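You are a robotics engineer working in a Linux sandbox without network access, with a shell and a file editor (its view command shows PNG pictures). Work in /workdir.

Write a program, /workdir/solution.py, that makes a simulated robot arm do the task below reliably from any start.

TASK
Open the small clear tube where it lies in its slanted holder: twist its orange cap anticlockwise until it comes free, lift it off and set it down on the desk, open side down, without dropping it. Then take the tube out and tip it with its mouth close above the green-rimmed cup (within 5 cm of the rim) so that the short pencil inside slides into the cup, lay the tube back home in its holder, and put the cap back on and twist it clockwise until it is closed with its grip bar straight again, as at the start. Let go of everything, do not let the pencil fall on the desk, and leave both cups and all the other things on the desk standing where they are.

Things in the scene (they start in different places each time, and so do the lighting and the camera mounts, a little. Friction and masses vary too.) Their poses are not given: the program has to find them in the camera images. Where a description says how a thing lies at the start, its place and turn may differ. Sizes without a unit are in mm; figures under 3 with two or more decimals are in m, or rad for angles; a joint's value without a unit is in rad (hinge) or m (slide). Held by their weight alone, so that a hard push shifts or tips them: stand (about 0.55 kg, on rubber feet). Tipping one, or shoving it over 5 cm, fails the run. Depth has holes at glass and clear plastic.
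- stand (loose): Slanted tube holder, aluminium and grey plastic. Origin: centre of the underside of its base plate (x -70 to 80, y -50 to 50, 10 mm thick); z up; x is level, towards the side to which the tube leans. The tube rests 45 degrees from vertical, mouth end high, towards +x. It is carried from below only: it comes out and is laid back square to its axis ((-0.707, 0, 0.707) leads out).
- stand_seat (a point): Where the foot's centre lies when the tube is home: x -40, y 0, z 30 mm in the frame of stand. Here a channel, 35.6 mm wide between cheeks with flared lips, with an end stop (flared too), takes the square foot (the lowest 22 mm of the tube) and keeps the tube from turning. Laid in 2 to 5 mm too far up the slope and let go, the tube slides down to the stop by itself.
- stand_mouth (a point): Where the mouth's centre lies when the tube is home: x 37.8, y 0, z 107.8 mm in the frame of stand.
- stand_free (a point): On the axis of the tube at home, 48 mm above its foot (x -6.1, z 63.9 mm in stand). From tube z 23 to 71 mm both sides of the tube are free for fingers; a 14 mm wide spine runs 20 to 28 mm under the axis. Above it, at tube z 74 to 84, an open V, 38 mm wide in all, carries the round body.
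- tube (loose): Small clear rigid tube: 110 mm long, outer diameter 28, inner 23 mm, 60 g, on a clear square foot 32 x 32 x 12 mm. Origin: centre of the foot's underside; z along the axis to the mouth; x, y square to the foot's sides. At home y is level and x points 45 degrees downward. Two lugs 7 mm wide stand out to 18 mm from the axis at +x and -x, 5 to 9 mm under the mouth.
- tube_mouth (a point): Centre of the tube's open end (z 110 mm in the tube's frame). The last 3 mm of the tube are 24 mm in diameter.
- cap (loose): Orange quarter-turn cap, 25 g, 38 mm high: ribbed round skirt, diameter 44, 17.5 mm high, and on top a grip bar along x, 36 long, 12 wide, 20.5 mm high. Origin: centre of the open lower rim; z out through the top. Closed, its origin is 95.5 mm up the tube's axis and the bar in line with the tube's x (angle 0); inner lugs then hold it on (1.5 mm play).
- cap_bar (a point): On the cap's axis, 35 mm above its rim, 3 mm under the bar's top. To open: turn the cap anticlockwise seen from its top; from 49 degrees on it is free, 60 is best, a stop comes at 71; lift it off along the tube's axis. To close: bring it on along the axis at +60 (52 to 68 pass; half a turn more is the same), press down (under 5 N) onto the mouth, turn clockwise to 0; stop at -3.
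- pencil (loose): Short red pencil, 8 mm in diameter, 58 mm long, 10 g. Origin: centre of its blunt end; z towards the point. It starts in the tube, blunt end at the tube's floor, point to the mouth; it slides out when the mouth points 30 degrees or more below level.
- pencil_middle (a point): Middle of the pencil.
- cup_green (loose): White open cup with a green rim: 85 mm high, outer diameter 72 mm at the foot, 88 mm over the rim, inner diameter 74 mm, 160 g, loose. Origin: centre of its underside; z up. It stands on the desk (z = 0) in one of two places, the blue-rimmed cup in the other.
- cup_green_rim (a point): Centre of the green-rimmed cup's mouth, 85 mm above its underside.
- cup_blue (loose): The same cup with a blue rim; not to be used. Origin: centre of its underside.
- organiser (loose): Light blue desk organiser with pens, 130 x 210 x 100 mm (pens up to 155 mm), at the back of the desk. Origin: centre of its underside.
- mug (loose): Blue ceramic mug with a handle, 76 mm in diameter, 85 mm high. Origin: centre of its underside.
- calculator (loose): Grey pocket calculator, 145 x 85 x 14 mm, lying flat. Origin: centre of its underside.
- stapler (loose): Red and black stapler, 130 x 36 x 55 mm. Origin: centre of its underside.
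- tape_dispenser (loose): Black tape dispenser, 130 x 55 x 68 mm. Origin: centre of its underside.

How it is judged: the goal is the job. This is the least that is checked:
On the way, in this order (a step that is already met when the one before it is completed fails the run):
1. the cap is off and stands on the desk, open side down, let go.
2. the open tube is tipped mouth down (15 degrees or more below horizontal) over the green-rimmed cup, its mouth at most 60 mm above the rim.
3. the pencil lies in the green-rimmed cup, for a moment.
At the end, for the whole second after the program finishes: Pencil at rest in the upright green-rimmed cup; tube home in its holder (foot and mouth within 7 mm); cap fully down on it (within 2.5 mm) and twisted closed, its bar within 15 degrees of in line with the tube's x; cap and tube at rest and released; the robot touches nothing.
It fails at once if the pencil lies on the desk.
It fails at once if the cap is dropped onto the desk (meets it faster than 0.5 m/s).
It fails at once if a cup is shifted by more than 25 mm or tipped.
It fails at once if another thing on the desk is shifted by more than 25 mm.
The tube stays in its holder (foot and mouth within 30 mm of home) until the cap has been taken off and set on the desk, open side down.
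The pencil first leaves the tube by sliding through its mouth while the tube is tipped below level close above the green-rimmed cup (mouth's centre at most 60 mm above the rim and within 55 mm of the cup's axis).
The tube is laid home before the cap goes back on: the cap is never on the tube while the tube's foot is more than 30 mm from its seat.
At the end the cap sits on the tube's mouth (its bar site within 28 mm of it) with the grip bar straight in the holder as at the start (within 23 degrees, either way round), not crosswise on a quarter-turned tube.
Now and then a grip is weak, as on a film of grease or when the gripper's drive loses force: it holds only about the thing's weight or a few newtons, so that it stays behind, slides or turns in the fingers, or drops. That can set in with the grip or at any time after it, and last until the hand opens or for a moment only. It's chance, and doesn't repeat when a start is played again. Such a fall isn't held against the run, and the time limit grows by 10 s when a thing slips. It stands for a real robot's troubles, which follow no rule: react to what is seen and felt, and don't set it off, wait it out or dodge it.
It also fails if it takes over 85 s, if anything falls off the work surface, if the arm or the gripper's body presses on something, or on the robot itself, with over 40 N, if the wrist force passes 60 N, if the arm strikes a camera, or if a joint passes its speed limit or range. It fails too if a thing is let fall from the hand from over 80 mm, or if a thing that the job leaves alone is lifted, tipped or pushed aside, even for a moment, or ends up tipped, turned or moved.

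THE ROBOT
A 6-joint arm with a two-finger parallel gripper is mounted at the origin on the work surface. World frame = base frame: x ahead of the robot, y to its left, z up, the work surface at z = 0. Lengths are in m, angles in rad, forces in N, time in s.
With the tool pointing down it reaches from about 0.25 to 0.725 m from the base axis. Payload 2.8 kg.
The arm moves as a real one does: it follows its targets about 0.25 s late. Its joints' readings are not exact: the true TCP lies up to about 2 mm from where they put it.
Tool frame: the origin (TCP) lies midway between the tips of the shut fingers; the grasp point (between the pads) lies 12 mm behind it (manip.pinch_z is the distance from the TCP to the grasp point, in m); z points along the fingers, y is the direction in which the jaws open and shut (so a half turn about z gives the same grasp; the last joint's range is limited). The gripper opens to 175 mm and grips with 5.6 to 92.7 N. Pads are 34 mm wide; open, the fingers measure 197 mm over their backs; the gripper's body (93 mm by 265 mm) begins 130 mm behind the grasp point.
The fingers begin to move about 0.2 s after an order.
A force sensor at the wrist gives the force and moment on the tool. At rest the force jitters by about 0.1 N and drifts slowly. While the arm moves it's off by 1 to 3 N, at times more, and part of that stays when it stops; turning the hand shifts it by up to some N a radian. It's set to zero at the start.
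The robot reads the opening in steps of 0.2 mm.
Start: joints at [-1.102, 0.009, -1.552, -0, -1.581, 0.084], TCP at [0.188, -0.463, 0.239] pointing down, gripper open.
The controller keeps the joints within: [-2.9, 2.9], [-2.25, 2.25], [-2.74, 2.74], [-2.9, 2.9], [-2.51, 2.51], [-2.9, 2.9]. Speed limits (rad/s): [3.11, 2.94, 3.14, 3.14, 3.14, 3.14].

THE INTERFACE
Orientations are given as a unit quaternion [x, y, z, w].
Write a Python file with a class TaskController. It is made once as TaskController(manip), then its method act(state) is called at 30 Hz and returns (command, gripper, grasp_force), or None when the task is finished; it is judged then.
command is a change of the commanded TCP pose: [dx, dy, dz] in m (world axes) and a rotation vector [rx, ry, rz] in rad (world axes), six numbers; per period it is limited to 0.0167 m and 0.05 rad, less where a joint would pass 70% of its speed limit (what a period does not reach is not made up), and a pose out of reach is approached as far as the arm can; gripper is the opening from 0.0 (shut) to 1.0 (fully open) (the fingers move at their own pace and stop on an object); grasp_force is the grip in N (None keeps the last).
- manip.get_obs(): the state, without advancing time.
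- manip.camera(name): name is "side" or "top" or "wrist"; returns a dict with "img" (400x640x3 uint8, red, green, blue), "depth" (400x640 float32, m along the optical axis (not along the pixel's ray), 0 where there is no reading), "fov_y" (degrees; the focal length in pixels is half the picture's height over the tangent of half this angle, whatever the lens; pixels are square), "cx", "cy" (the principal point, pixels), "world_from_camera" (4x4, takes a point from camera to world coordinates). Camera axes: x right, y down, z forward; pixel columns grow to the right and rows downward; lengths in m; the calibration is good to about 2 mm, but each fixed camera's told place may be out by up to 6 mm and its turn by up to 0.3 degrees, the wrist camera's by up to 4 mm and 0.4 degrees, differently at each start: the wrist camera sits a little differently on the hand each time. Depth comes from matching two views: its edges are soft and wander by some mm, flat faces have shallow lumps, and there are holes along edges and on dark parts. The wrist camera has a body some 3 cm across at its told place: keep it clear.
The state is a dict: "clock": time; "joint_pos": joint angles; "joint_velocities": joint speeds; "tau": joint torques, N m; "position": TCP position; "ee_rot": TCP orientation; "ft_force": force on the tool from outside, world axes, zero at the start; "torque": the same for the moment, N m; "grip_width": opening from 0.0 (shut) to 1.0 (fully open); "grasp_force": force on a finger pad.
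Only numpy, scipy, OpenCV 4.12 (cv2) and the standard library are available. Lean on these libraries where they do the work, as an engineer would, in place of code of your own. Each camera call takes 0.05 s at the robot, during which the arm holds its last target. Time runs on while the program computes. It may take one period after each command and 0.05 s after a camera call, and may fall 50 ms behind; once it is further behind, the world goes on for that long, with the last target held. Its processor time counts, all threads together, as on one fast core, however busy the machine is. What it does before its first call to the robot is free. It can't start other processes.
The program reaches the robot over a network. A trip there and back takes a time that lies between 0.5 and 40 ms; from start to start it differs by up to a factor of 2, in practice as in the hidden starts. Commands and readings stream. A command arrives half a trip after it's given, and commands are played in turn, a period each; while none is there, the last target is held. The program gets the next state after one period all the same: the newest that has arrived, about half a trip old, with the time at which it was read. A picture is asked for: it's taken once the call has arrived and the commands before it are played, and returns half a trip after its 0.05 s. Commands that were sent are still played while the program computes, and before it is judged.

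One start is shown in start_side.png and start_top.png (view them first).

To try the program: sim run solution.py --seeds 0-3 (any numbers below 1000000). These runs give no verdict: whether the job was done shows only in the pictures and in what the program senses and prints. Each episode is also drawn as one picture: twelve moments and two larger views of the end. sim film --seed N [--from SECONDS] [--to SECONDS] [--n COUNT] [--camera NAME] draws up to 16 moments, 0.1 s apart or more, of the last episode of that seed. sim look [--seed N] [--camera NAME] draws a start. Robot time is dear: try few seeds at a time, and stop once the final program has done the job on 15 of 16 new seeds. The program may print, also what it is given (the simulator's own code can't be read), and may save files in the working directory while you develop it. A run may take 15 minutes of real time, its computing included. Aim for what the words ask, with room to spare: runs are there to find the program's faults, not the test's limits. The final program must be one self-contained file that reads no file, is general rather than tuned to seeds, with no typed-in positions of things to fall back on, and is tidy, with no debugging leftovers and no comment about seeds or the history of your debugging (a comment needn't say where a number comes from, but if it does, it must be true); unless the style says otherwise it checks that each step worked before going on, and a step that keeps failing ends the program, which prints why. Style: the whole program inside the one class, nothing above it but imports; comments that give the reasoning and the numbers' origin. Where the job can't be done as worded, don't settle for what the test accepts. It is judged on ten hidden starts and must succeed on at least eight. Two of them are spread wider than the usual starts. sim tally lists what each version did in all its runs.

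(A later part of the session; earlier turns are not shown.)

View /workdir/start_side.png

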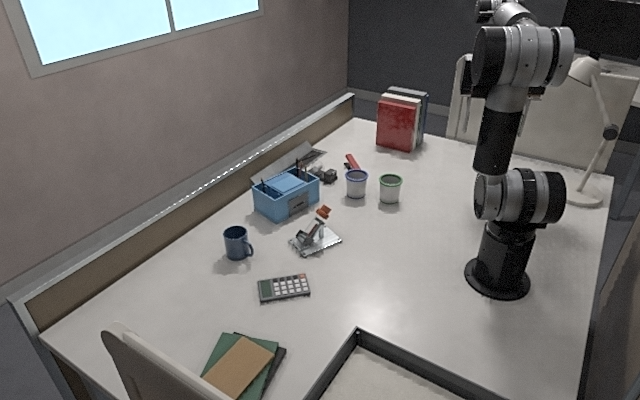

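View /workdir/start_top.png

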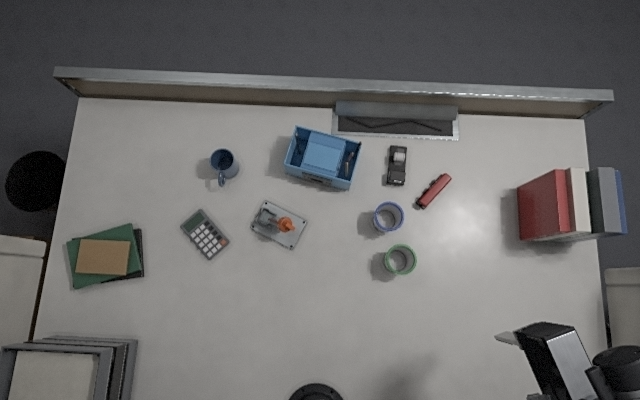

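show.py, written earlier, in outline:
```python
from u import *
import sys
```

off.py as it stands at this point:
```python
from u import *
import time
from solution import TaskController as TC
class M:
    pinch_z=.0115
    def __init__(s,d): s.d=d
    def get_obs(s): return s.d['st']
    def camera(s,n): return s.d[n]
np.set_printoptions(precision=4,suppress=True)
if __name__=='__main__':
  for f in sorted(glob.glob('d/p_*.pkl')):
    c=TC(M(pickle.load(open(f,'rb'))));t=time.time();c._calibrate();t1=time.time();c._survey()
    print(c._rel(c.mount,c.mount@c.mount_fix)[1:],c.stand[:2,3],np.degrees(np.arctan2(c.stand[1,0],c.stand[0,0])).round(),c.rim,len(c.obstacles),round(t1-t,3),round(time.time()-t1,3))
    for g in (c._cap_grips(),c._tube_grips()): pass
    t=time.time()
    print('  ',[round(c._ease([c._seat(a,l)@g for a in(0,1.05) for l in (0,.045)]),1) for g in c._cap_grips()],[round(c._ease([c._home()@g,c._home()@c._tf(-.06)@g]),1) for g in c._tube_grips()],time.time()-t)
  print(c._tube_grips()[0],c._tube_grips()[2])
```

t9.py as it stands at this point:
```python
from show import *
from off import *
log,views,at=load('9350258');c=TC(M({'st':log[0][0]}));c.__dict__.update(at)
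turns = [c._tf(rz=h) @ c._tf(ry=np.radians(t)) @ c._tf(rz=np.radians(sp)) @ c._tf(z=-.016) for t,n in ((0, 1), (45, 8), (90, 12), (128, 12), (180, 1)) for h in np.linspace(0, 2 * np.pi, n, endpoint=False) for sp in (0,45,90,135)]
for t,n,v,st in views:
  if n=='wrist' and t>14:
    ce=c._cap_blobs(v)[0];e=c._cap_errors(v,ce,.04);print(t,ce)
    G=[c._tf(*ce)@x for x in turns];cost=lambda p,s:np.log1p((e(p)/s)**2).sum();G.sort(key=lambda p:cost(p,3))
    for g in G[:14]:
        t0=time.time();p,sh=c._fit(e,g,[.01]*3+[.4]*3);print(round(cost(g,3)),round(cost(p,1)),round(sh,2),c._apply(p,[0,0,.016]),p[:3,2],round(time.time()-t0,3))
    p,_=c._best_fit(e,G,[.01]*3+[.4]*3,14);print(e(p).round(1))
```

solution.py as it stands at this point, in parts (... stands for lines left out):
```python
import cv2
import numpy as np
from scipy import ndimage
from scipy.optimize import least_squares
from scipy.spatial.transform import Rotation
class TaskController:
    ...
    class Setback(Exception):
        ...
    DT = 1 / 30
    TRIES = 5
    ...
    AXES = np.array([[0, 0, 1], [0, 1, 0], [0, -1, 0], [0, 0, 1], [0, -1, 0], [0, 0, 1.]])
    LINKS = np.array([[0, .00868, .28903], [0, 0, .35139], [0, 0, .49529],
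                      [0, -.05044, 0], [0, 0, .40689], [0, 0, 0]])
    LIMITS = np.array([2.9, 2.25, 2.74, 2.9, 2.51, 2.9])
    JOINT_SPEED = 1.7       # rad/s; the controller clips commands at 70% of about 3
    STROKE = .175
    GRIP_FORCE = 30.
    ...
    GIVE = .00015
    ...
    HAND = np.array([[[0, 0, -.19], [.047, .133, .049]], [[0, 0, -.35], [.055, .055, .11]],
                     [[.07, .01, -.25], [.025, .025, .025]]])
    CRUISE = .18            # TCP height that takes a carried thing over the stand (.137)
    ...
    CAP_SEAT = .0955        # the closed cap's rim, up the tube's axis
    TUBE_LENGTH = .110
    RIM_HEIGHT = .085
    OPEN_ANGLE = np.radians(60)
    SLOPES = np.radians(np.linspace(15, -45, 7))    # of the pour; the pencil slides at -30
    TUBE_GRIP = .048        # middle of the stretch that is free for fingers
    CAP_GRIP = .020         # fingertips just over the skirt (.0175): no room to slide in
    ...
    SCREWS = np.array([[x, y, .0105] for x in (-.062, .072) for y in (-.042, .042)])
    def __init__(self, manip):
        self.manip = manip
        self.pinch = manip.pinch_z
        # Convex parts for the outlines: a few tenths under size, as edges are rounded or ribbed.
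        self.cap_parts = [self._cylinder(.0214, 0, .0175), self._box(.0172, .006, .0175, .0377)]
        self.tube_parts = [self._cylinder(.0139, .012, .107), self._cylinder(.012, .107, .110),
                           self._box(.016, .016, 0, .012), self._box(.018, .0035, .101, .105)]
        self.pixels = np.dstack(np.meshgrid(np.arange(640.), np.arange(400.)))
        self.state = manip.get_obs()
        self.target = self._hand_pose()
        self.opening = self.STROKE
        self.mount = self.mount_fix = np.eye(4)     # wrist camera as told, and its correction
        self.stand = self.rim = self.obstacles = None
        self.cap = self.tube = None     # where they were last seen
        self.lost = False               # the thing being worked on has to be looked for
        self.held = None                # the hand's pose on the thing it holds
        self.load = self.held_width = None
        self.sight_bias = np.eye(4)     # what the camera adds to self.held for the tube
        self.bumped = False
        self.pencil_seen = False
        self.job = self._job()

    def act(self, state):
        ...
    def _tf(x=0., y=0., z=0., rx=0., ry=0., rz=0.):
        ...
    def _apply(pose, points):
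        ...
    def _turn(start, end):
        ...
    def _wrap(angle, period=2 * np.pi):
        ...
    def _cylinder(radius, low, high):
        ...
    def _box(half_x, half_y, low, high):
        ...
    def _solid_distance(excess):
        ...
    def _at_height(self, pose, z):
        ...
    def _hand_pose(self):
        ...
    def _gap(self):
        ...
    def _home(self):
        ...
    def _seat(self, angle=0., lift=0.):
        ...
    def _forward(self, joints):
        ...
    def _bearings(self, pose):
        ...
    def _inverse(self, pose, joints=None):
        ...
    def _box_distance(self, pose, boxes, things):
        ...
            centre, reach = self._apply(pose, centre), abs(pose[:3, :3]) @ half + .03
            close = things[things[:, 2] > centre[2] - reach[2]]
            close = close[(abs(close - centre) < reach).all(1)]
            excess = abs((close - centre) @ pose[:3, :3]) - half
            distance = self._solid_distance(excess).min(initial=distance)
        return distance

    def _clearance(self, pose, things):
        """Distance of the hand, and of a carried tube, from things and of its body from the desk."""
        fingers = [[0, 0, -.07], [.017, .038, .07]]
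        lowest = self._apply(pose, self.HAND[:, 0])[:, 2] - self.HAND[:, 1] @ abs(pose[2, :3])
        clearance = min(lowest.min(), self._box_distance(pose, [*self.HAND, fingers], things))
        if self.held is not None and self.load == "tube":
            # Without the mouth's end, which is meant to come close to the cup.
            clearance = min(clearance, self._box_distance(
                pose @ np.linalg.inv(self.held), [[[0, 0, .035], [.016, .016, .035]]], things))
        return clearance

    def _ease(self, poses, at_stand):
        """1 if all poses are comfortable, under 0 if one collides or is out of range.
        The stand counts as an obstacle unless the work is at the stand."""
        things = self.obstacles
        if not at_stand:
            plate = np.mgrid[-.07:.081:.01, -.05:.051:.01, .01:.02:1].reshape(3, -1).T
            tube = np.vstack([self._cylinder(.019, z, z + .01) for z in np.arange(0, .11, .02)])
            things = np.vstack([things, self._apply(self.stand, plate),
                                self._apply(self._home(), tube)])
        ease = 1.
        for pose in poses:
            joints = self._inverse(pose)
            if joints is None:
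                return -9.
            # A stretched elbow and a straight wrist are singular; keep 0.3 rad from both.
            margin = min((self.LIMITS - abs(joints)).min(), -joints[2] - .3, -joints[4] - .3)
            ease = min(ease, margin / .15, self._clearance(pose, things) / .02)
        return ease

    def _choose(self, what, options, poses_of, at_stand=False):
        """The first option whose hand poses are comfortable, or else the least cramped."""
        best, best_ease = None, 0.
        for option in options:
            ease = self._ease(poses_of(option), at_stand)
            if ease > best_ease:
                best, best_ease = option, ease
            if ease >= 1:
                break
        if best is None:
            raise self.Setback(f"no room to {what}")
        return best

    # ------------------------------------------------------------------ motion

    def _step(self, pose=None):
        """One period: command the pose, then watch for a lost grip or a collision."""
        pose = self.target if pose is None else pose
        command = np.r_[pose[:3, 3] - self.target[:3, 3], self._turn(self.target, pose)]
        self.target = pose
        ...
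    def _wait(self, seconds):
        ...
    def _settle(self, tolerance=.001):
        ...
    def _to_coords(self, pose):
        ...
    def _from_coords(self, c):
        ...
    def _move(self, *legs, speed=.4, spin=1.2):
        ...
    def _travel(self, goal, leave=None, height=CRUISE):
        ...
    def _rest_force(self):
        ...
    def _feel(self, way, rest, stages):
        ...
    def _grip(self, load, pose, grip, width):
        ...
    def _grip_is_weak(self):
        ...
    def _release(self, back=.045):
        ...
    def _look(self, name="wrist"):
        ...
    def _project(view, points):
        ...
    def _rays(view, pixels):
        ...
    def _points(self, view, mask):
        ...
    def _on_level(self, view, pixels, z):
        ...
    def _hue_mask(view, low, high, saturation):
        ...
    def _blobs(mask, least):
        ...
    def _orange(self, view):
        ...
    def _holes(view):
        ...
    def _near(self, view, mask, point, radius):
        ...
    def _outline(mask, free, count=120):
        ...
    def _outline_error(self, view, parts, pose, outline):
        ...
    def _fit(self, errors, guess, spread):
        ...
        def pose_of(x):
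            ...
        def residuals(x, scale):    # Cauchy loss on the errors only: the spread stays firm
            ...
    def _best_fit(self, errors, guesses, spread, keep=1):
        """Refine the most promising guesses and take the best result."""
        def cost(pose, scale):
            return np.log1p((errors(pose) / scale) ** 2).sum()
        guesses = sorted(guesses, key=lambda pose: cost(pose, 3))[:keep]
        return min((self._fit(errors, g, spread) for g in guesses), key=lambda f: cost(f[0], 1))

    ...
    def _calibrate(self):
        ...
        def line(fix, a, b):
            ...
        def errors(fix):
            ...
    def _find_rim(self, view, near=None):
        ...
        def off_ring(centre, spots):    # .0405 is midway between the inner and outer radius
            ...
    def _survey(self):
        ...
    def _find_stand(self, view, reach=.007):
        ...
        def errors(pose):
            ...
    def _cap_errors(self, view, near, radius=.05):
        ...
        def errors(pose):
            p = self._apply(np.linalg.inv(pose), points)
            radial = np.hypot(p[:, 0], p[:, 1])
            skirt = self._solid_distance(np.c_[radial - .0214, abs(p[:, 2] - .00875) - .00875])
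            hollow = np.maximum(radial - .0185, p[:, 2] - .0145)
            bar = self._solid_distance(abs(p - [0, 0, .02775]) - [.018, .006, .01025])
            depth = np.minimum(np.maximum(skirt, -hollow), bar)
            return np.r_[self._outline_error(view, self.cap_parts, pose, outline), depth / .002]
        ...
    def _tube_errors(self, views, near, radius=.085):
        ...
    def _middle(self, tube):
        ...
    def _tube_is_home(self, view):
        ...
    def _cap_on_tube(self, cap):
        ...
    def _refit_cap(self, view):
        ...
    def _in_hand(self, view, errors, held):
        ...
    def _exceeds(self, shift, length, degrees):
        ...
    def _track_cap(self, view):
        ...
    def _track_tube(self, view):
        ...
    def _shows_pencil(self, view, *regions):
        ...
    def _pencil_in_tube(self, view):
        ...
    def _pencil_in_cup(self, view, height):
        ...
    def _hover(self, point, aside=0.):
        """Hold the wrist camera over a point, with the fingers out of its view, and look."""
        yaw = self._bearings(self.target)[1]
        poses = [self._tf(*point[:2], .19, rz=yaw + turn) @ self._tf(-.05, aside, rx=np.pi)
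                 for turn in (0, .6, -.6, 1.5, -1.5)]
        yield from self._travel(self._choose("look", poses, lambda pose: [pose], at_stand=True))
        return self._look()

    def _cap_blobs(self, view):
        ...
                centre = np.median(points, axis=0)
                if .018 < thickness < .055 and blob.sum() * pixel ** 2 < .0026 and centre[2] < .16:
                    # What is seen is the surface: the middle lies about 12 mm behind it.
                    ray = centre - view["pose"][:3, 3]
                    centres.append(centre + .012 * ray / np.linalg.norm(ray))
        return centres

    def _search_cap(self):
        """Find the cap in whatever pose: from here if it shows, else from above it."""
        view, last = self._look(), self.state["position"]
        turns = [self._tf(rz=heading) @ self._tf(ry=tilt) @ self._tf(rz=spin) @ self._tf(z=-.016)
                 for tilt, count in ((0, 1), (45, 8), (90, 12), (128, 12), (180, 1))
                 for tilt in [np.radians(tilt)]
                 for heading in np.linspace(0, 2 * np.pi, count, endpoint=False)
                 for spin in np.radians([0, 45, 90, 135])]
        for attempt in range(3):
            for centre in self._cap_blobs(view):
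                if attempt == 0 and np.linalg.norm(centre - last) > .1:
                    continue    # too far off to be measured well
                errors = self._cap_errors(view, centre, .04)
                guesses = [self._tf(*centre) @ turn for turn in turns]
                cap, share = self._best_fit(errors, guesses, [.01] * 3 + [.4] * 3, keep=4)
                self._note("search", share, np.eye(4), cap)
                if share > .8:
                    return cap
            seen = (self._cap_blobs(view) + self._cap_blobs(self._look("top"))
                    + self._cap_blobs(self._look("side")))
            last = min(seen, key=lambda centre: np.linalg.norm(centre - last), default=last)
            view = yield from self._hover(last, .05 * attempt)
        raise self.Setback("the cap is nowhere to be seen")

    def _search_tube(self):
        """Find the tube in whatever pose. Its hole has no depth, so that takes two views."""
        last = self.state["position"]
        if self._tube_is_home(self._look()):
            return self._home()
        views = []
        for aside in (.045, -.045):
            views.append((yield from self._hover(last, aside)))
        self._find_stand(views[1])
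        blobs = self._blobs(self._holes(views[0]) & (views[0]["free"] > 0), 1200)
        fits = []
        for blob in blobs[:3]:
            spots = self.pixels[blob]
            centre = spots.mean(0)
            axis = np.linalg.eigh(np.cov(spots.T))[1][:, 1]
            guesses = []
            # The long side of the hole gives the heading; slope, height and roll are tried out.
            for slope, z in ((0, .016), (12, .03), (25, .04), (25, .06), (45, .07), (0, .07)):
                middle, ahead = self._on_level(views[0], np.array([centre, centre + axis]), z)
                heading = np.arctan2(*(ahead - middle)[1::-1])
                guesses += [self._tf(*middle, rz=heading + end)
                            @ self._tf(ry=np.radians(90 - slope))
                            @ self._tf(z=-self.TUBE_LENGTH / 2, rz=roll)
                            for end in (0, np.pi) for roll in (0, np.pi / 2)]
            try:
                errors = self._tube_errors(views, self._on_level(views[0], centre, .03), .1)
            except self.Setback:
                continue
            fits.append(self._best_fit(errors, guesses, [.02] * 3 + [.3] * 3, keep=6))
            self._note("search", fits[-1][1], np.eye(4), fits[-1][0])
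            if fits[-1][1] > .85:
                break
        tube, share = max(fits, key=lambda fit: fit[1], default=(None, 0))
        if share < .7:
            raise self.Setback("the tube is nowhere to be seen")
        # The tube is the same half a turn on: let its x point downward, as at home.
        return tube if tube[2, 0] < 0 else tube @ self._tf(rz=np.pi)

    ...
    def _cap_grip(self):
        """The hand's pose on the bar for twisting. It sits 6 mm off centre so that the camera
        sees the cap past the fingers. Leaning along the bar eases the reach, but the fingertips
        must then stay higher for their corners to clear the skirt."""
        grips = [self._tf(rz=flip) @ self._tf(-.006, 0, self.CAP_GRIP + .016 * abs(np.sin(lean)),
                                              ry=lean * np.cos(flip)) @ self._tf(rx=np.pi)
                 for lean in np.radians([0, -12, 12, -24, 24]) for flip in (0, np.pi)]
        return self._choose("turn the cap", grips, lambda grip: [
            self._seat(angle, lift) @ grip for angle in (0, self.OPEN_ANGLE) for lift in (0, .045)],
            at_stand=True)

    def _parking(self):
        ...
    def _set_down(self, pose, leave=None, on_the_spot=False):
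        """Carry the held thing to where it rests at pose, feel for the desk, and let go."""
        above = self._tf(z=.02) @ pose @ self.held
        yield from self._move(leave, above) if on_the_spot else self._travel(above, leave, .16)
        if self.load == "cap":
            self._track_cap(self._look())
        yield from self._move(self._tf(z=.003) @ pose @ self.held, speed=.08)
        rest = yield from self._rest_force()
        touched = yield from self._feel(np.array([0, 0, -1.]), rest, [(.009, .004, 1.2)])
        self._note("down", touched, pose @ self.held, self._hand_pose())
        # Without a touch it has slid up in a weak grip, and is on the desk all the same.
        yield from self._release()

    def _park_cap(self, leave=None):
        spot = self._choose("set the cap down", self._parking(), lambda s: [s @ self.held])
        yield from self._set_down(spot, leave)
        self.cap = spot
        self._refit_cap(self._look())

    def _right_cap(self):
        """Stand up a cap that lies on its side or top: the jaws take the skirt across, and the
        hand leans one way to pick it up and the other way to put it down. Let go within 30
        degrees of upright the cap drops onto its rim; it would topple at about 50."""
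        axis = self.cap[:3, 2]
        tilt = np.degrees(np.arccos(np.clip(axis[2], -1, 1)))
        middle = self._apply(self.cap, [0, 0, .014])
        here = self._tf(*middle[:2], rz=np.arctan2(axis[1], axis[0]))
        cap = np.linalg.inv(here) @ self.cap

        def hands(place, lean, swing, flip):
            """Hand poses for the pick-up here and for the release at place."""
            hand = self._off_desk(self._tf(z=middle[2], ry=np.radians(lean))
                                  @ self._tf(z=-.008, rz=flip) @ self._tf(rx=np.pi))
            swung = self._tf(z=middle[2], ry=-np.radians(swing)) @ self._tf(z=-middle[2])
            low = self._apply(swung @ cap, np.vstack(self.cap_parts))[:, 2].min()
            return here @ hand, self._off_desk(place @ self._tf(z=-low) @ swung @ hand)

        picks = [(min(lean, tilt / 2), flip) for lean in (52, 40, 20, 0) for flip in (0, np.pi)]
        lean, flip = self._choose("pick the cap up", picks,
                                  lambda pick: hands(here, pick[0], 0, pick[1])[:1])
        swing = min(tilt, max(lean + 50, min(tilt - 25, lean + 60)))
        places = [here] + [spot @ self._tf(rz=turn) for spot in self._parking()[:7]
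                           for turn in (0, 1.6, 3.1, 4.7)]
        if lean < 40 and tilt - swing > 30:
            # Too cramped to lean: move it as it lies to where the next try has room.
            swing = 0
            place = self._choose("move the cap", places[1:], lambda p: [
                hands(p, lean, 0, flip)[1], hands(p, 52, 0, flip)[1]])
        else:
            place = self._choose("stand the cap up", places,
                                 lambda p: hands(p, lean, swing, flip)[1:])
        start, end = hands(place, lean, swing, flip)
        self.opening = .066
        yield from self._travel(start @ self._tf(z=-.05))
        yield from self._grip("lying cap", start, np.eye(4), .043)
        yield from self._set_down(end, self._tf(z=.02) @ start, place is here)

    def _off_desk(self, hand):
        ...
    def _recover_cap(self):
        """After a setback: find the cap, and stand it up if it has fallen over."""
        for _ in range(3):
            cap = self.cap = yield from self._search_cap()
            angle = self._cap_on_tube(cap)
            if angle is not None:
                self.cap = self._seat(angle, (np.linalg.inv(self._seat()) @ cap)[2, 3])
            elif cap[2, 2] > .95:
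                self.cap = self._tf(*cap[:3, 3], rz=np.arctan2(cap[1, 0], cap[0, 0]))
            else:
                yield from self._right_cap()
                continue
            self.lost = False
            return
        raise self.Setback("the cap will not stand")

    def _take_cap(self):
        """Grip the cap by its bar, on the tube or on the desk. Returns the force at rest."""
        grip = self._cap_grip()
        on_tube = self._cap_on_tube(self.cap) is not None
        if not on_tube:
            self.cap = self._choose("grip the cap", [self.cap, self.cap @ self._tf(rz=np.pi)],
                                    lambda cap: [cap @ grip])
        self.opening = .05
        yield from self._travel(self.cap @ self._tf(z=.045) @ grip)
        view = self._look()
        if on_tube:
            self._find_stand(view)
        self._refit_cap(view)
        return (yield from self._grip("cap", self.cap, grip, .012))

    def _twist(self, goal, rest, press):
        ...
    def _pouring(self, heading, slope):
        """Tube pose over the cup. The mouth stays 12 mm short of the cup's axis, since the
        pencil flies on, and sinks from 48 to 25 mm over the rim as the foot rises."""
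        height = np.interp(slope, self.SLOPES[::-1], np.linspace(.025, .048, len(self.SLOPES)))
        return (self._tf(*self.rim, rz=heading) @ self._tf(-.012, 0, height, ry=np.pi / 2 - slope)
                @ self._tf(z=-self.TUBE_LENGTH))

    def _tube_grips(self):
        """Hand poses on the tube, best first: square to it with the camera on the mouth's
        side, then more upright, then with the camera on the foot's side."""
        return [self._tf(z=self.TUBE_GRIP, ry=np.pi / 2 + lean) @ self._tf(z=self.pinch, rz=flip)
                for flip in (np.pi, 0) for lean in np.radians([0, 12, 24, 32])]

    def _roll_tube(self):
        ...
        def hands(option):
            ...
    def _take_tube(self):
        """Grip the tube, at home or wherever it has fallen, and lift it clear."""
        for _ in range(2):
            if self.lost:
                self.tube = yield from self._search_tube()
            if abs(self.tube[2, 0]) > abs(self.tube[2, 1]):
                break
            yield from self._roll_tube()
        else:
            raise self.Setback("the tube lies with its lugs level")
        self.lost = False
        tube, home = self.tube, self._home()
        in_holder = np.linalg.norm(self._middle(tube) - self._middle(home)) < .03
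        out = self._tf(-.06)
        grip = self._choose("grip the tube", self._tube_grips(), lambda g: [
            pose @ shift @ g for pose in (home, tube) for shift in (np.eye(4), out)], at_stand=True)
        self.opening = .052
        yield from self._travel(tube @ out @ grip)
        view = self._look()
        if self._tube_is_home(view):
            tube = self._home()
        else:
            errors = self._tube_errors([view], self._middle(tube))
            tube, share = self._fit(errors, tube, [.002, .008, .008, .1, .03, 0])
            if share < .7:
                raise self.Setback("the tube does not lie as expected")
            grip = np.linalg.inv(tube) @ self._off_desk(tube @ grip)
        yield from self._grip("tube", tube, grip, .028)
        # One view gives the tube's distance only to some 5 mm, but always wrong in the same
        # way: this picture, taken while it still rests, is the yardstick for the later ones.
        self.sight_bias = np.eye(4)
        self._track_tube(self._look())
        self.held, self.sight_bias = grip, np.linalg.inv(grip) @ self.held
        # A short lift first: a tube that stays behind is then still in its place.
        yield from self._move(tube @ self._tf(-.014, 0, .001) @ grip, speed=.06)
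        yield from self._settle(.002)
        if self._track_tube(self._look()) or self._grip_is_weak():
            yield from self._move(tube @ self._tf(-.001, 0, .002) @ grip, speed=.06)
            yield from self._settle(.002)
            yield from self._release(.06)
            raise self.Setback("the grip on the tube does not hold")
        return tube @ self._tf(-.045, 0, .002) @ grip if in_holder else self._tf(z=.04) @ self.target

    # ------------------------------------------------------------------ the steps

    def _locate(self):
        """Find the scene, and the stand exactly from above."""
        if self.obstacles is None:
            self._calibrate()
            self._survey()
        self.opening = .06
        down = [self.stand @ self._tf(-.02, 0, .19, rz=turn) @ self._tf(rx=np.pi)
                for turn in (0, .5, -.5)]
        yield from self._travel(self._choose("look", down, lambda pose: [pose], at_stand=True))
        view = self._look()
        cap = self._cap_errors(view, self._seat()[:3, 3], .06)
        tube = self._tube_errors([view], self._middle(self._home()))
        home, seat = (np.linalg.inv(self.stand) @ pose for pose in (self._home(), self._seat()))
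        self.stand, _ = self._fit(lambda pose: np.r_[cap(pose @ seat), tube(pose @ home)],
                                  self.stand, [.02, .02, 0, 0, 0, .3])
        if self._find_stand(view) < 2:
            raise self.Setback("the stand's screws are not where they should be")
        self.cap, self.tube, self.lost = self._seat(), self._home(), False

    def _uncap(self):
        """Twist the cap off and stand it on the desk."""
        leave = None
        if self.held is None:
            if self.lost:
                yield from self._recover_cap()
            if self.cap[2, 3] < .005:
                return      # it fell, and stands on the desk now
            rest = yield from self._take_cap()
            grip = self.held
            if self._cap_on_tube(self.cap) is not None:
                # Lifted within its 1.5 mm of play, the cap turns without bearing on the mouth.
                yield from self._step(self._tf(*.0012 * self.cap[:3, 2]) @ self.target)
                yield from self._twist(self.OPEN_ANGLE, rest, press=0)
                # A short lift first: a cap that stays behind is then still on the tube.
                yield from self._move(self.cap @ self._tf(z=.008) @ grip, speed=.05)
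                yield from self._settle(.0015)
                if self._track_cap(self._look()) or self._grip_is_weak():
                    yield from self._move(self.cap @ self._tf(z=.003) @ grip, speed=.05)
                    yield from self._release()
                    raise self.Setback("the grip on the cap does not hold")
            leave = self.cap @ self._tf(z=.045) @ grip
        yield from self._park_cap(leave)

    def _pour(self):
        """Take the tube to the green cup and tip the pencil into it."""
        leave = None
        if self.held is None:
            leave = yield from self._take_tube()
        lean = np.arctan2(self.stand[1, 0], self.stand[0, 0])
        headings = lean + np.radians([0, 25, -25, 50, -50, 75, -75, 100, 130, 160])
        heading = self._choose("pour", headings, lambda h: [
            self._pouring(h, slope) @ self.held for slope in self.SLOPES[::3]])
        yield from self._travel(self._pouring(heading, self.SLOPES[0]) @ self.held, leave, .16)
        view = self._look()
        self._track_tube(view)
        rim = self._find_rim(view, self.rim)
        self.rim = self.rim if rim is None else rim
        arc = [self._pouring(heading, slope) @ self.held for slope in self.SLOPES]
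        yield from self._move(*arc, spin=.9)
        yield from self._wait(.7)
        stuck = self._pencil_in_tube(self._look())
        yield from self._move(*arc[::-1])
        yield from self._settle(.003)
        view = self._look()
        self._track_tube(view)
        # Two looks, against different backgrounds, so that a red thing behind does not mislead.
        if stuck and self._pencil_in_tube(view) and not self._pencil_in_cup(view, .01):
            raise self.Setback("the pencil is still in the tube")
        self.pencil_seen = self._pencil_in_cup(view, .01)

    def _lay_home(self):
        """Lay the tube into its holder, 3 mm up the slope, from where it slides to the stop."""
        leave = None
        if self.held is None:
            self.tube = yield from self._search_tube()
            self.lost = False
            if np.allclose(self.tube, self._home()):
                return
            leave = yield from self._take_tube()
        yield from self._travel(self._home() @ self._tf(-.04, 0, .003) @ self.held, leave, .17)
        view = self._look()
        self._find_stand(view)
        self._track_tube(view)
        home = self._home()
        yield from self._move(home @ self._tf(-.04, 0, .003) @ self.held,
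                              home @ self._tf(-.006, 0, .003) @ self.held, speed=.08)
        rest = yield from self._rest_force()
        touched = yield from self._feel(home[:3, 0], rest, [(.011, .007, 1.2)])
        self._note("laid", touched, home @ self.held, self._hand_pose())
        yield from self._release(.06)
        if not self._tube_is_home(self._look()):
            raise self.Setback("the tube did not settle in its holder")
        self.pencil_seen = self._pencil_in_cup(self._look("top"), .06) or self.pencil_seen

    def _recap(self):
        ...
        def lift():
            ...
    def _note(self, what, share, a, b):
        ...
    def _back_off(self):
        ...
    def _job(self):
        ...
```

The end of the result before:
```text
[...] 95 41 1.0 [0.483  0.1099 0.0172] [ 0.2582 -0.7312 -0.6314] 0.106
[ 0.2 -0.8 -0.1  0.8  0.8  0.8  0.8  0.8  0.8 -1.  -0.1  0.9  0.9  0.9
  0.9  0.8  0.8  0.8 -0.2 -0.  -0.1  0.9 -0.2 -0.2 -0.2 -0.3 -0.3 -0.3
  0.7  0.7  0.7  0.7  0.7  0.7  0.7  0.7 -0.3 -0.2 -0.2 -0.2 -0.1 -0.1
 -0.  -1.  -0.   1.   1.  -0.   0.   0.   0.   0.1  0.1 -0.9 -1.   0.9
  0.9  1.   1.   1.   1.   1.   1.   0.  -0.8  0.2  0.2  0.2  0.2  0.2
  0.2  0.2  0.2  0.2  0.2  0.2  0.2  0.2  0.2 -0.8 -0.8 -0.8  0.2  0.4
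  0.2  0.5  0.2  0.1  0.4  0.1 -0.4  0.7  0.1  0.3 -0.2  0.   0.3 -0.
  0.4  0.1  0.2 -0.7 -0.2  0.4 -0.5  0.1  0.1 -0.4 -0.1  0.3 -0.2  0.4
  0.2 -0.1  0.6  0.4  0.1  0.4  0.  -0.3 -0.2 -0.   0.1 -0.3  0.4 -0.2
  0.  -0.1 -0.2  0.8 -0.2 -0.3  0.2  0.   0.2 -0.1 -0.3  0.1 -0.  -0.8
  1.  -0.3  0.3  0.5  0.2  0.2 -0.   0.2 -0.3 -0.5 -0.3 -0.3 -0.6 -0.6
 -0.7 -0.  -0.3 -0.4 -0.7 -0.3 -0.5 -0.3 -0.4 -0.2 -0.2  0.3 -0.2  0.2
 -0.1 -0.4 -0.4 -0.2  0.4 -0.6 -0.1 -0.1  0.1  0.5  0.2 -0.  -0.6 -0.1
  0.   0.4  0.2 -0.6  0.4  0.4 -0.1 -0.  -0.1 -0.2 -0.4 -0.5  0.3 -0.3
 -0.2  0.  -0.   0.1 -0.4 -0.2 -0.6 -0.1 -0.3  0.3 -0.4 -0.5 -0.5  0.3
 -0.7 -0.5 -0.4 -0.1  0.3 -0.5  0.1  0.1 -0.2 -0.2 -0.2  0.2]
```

```bash
cd /workdir; python3 - <<'E'
exec(open('ed.py').read())
rep("hollow = np.maximum(radial - .0185, p[:, 2] - .0145)","hollow = np.maximum(radial - .017, p[:, 2] - .0145)")
rep('''        guesses = sorted(guesses, key=lambda pose: cost(pose, 3))[:keep]
        return min((self._fit(errors, g, spread) for g in guesses), key=lambda f: cost(f[0], 1))
''','''
        fits = []
        for guess in sorted(guesses, key=lambda pose: cost(pose, 3))[:keep]:
            fits.append(self._fit(errors, guess, spread))
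            if fits[-1][1] > .98:
                break
        return min(fits, key=lambda fit: cost(fit[0], 1))
''')
between("    def _search_cap(","    def _search_tube(",'''    def _search_cap(self):
        """Find the cap in whatever pose: from here if it shows, else from above it."""
        view, last = self._look(), self.lost_at
        # At 128 degrees the cap rests on its skirt and its bar, as it does after most falls.
        turns = [self._tf(rz=heading) @ self._tf(ry=np.radians(tilt)) @ self._tf(z=-.016, rz=spin)
                 for tilt, count in ((0, 1), (45, 8), (95, 12), (128, 16), (180, 1))
                 for heading in np.linspace(0, 2 * np.pi, count, endpoint=False)
                 for spin in np.radians([0, 45, 90, 135])]
        for attempt in range(3):
            for centre in self._cap_blobs(view):
                if attempt == 0 and np.linalg.norm(centre - self.state["position"]) > .1:
                    continue    # too far off to be measured well
                if centre[2] < .025:    # on the desk its middle is some 18 mm high in any pose
                    centre = self._on_level(view, self._project(view, centre), .018)
                errors = self._cap_errors(view, centre, .04)
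                guesses = [self._tf(*centre) @ turn for turn in turns]
                cap, share = self._best_fit(errors, guesses, [.01] * 3 + [.4] * 3, keep=5)
                self._note("search", share, np.eye(4), cap)
                if share > (.85 if attempt else .93):
                    return cap
            seen = self._cap_blobs(view) or (self._cap_blobs(self._look("top"))
                                             + self._cap_blobs(self._look("side")))
            last = min(seen, key=lambda centre: np.linalg.norm(centre - last), default=last)
            view = yield from self._hover(last, .07 * attempt)
        raise self.Setback("the cap is nowhere to be seen")

''')
rep('''        last = self.state["position"]
        if self._tube_is_home''','''        if self._tube_is_home''')
rep("self._hover(last, aside)","self._hover(self.lost_at, aside)")
rep('''        self.lost = False               # the thing being worked on has to be looked for
''','''        self.lost_at = None             # where to look for a thing that got away
''')
rep('''        if self.held is None:
            self.lost = True
''','''        if self.held is None:
            if self.lost_at is None:
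                self.lost_at = self.state["position"]
''')
rep('''                yield from self._right_cap()
                continue
            self.lost = False
''','''                yield from self._right_cap()
                self.lost_at = self.state["position"]
                continue
            self.lost_at = None
''')
rep("self.cap, self.tube, self.lost = self._seat(), self._home(), False","self.cap, self.lost_at = self._seat(), None")
rep('''            if self.lost:
                yield from self._recover_cap()
            if''','''            if self.lost_at is not None:
                yield from self._recover_cap()
            if''')
rep('''        if self.lost:
            yield from self._recover_cap()
        rest''','''        if self.lost_at is not None:
            yield from self._recover_cap()
        rest''')
rep("        self.cap = self.tube = None     # where they were last seen\n","        self.cap = None                 # where it was last seen\n")
# clearance
between("    def _clearance(","    def _choose(",'''    def _clearance(self, pose, things):
        """Distance of the hand and a carried tube from things, and of its body from the desk."""
        fingers = [[[0, y, -.07], [.017, .012, .07]] for y in (-.026, .026)]
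        lowest = self._apply(pose, self.HAND[:, 0])[:, 2] - self.HAND[:, 1] @ abs(pose[2, :3])
        clearance = min(lowest.min(), self._box_distance(pose, [*self.HAND, *fingers], things))
        if self.held is not None and self.load == "tube":
            # Without the mouth's end, which is meant to come close to the cup.
            clearance = min(clearance, self._box_distance(
                pose @ np.linalg.inv(self.held), [[[0, 0, .035], [.016, .016, .035]]], things))
        return clearance

    def _things(self, *extras):
        """Points to keep clear of: what the top camera saw, and "stand", "tube" or "cap" too."""
        def block(pose, *ranges):
            axes = [np.linspace(low, high, int((high - low) / .008) + 2) for low, high in ranges]
            return self._apply(pose, np.stack(np.meshgrid(*axes), -1).reshape(-1, 3))

        points, home = [self.obstacles], self._home()
        if "stand" in extras:   # plate, post, channel, spine and V
            points += [block(self.stand, (-.07, .08), (-.05, .05), (.008, .01)),
                       block(self.stand, (.02, .04), (-.007, .007), (.01, .07)),
                       block(home, (-.005, .028), (-.024, .024), (-.008, .022)),
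                       block(home, (.02, .028), (-.007, .007), (.022, .074)),
                       block(home, (0, .028), (-.019, .019), (.074, .084))]
        if "tube" in extras:
            points.append(block(home, (-.016, .016), (-.016, .016), (0, self.TUBE_LENGTH)))
        if "cap" in extras:
            points.append(self._apply(self.cap, np.vstack(self.cap_parts)))
        return np.vstack(points)

    def _ease(self, poses, things):
        """1 if all poses are comfortable, under 0 if one collides or is out of range."""
        ease = 1.
        for pose in poses:
            ease = min(ease, self._clearance(pose, things) / .02)
            joints = self._inverse(pose) if ease > 0 else None
            if joints is None:
                return -1.
            # A stretched elbow and a straight wrist are singular; keep 0.3 rad from both.
            margin = min((self.LIMITS - abs(joints)).min(), -joints[2] - .3, -joints[4] - .3)
            ease = min(ease, margin / .15)
        return ease

''')
between("    def _choose(","    # ------------------------------------------------------------------ motion",'''    def _best(self, options, ease_of):
        """The first comfortable option, or else the least cramped; None if none will do."""
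        best, best_ease = None, 0.
        for option in options:
            ease = ease_of(option)
            if ease > best_ease + .01:
                best, best_ease = option, ease
            if ease >= 1:
                break
        return best

    def _choose(self, what, options, poses_of, *extras):
        """The best option, judged by the hand poses that it needs."""
        things = self._things(*extras)
        best = self._best(options, lambda option: self._ease(poses_of(option), things))
        if best is None:
            raise self.Setback(f"no room to {what}")
        return best

''')
rep('''lambda pose: [pose], at_stand=True))
        return''','''lambda pose: [pose]))
        return''')
rep('''lambda pose: [pose], at_stand=True))''','''lambda pose: [pose]))''')
rep('''for lift in (0, .045)],
            at_stand=True)''','''for lift in (0, .045)])''')
rep('''self._parking(), lambda s: [s @ self.held])''','''self._parking(), lambda s: [s @ self.held],
                            "stand", "tube")''')
rep('''hands(here, pick[0], 0, pick[1])[:1])''','''hands(here, pick[0], 0, pick[1])[:1], "stand", "tube")''')
rep('''hands(p, 52, 0, flip)[1]])''','''hands(p, 52, 0, flip)[1]], "stand", "tube")''')
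rep('''hands(p, lean, swing, flip)[1:])''','''hands(p, lean, swing, flip)[1:], "stand", "tube")''')
rep('''lambda cap: [cap @ grip])''','''lambda cap: [cap @ grip], "stand", "tube")''')
rep("self._move(leave, above) if on_the_spot","self._move((leave, .1), above) if on_the_spot")
between("    def _tube_grips(","    # ------------------------------------------------------------------ the steps",'''    def _tube_grip(self, lean, flip, roll=0., along=TUBE_GRIP):
        """The hand's pose on the tube: leaning towards the mouth, rolled about the tube's axis
        (degrees), with the camera on the mouth's side or, flipped, on the foot's."""
        return (self._tf(z=along, rz=np.radians(roll)) @ self._tf(ry=np.radians(90 + lean))
                @ self._tf(z=self.pinch, rz=0 if flip else np.pi))

    def _home_ease(self, grip):
        """How well the tube, gripped so, can be taken from or laid into the holder."""
        along = self._apply(grip, [0, 0, -self.pinch])[2]
        # The fingers must pass the spine and stay between the channel and the V.
        if abs(grip[0, 1]) > .4 or abs(grip[2, 2]) > .68 or abs(along - self.TUBE_GRIP) > .009:
            return -1.
        return self._ease([self._home() @ self._tf(x) @ grip for x in (0, -.06)], self.obstacles)

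    def _plan_rescue(self, tube):
        """A grip on a fallen tube: one that can lay it home if there is one, else any."""
        things = self._things("stand", "cap")
        upright = np.degrees(np.arctan2(-tube[2, 1], -tube[2, 0]))  # the roll of an upright hand

        def on_tube(grip):
            return np.linalg.inv(tube) @ self._off_desk(tube @ grip)

        def ease(grip):
            return self._ease([tube @ grip, tube @ grip @ self._tf(z=-.05)], things)

        grips = (on_tube(self._tube_grip(lean, flip, roll))
                 for roll in (0, 20 * np.sign(upright)) if abs(roll - upright) < 30
                 for flip in (False, True) for lean in (0, 12, 24, 32))
        grip = self._best(grips, lambda g: min(ease(g), self._home_ease(g)))
        if grip is None:
            # The hand's body allows a roll of 32 degrees from upright. The nearer that comes
            # to the tube's own x, the more of the roll is undone when the tube is put down.
            rolls = sorted(upright + np.array([-32, -16, 0, 16, 32]), key=abs)
            grip = self._best((on_tube(self._tube_grip(lean, flip, roll, along))
                               for roll in rolls for along in (.048, .066, .032)
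                               for lean in (0, 25) for flip in (False, True)),
                              lambda g: min(4 * ease(g), 1))
        if grip is None:
            raise self.Setback("no room to pick the tube up")
        return grip

    def _lift_tube(self, tube):
        """Grip the tube, at home (None) or fallen. Returns the hand pose by which to leave."""
        if tube is None:
            grip = self._best([self._tube_grip(lean, flip) for flip in (False, True)
                               for lean in (0, 12, 24, 32)], self._home_ease)
            if grip is None:
                raise self.Setback("no room to grip the tube")
            ready = self._home() @ self._tf(-.06) @ grip
        else:
            grip = self._plan_rescue(tube)
            ready = tube @ grip @ self._tf(z=-.05)
        self.opening = .052
        yield from self._travel(ready)
        if tube is None:
            if not self._tube_is_home(self._look()):
                raise self.Setback("the tube is not in its holder")
            tube = self._home()
        # It comes out square to its axis, a little up the slope to clear the end stop.
        out = (tube @ grip)[:3, 2] - tube[:3, 2] * grip[2, 2]
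        out = -out / np.linalg.norm(out) + .06 * tube[:3, 2]
        yield from self._grip("tube", tube, grip, .028)
        # One view gives the tube's distance only to some 5 mm, but always wrong in the same
        # way: this picture, taken while it still rests, is the yardstick for the later ones.
        self.sight_bias = np.eye(4)
        self._track_tube(self._look())
        self.held, self.sight_bias = grip, np.linalg.inv(grip) @ self.held
        # A short lift first: a tube that stays behind is then still in its place.
        yield from self._move(self._tf(*.014 * out) @ tube @ grip, speed=.06)
        yield from self._settle(.002)
        if self._track_tube(self._look()) or self._grip_is_weak():
            yield from self._move(self._tf(*.001 * out) @ tube @ grip, speed=.06)
            yield from self._settle(.002)
            yield from self._release(.06)
            raise self.Setback("the grip on the tube does not hold")
        return self._tf(*.045 * out) @ tube @ grip

    def _put_tube_down(self, leave):
        """Lay the tube on the desk for a better grip, its lugs as near upright as the hand can
        roll: from within 45 degrees the square foot then tips it the rest of the way."""
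        roll = np.arctan2(self.held[1, 2], self.held[0, 2])
        rest = np.clip(roll, -.56, .56) - roll
        height = .016 * (abs(np.cos(rest)) + abs(np.sin(rest)))
        # The mouth stays 2 degrees up, to keep the pencil in.
        lying = (self._tf(z=height + .002, ry=np.radians(88))
                 @ self._tf(z=-self.TUBE_LENGTH / 2, rz=rest))
        places = [spot @ self._tf(rz=turn) @ lying for spot in self._parking()[:7]
                  for turn in (0, -1, 1, -2, 2, 3)]
        things = self._things("stand", "cap")

        def ease(tube):
            body = self._box_distance(tube, [[[0, 0, .055], [.016, .025, .055]]], things)
            return min(body / .02, self._ease([tube @ self.held], things))

        tube = self._best(places, ease)
        if tube is None:
            raise self.Setback("no room to put the tube down")
        yield from self._set_down(self._off_desk(tube @ self.held) @ np.linalg.inv(self.held), leave)
        self.lost_at = self._middle(tube)

    def _hold_tube(self, home_will_do):
        """Get the tube in a grip that can lay it home. Returns the hand pose by which to leave.
        With home_will_do, a tube that is found at home is left there."""
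        leave = None
        for _ in range(3):
            if self.held is None:
                tube = None if self.lost_at is None else (yield from self._search_tube())
                self.lost_at = None
                if tube is None and home_will_do:
                    return None
                leave = yield from self._lift_tube(tube)
            if self._home_ease(self.held) > -1:
                return leave
            yield from self._put_tube_down(leave)
        raise self.Setback("found no grip that can lay the tube home")

''')
rep('''        """Find the tube in whatever pose. Its hole has no depth, so that takes two views."""''','''        """The tube's pose, or None if it is home. Its hole has no depth: that takes two views."""''')
rep('''self._look()):
            return self._home()''','''self._look()):
            return None''')
rep('''        # The tube is the same half a turn on:''','''        self.lost_at = self._middle(tube)
        local = np.linalg.inv(self._home()) @ tube
        if np.linalg.norm(local[:3, 3]) < .004 and local[2, 2] > .998 and abs(local[0, 0]) > .95:
            return None
        # The tube is the same half a turn on:''')
rep('''        self.lost_at = self._middle(tube)
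        local''','''        local''')
rep('''        leave = None
        if self.held is None:
            leave = yield from self._take_tube()
        lean''','''        leave = yield from self._hold_tube(home_will_do=False)
        lean''')
between('''        leave = None
        if self.held is None:
            self.tube = yield''',"        yield from self._travel(self._home() @ self._tf(-.04",'''        leave = yield from self._hold_tube(home_will_do=True)
        if self.held is None:
            return
''')
rep('''        self._track_tube(view)
        home = self._home()
''','''        if self._track_tube(view):
            raise self.Setback("the tube has moved in the fingers")
        home = self._home()
''')
rep('''for slope in self.SLOPES[::3]])''','''for slope in self.SLOPES[::3]], "stand")''')
save()
E
grep -n "self.lost\b\|self.tube\b\|at_stand" solution.py
cat > t9.py <<'E'
from show import *
from off import *
log,views,at=load('9349579');c=TC(M({'st':log[0][0]}));c.__dict__.update(at);c.held=None
vs=[v for t,n,v,s in views if 32<t<33.5];it=iter(vs)
c._tube_is_home=lambda v:False;c._look=lambda:None;c.lost_at=np.zeros(3)
def hv(*a):
    return next(it);yield
c._hover=hv
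try: next(c._search_tube())
except StopIteration as e: tube=e.value
print(np.linalg.inv(c._home())@tube);t=time.time();g=c._plan_rescue(tube);print(g,time.time()-t,c._ease([tube@g],c._things('stand')),c._home_ease(g))
E
OMP_NUM_THREADS=1 python3 t9.py
```

```text
  0.0 search 0.99 [613.6 220.   43.5] [43.8 12.1 49. ]
[[ 0.4874  0.8702 -0.0714  0.0035]
 [-0.8159  0.4831  0.3177 -0.0186]
 [ 0.311  -0.0966  0.9455  0.0229]
 [ 0.      0.      0.      1.    ]]
Traceback (most recent call last):
  File "/workdir/t9.py", line 11, in <module>
    print(np.linalg.inv(c._home())@tube);t=time.time();g=c._plan_rescue(tube);print(g,time.time()-t,c._ease([tube@g],c._things('stand')),c._home_ease(g))
                                                         ~~~~~~~~~~~~~~^^^^^^
  File "/workdir/solution.py", line 1057, in _plan_rescue
    raise self.Setback("no room to pick the tube up")
solution.TaskController.Setback: no room to pick the tube up
```

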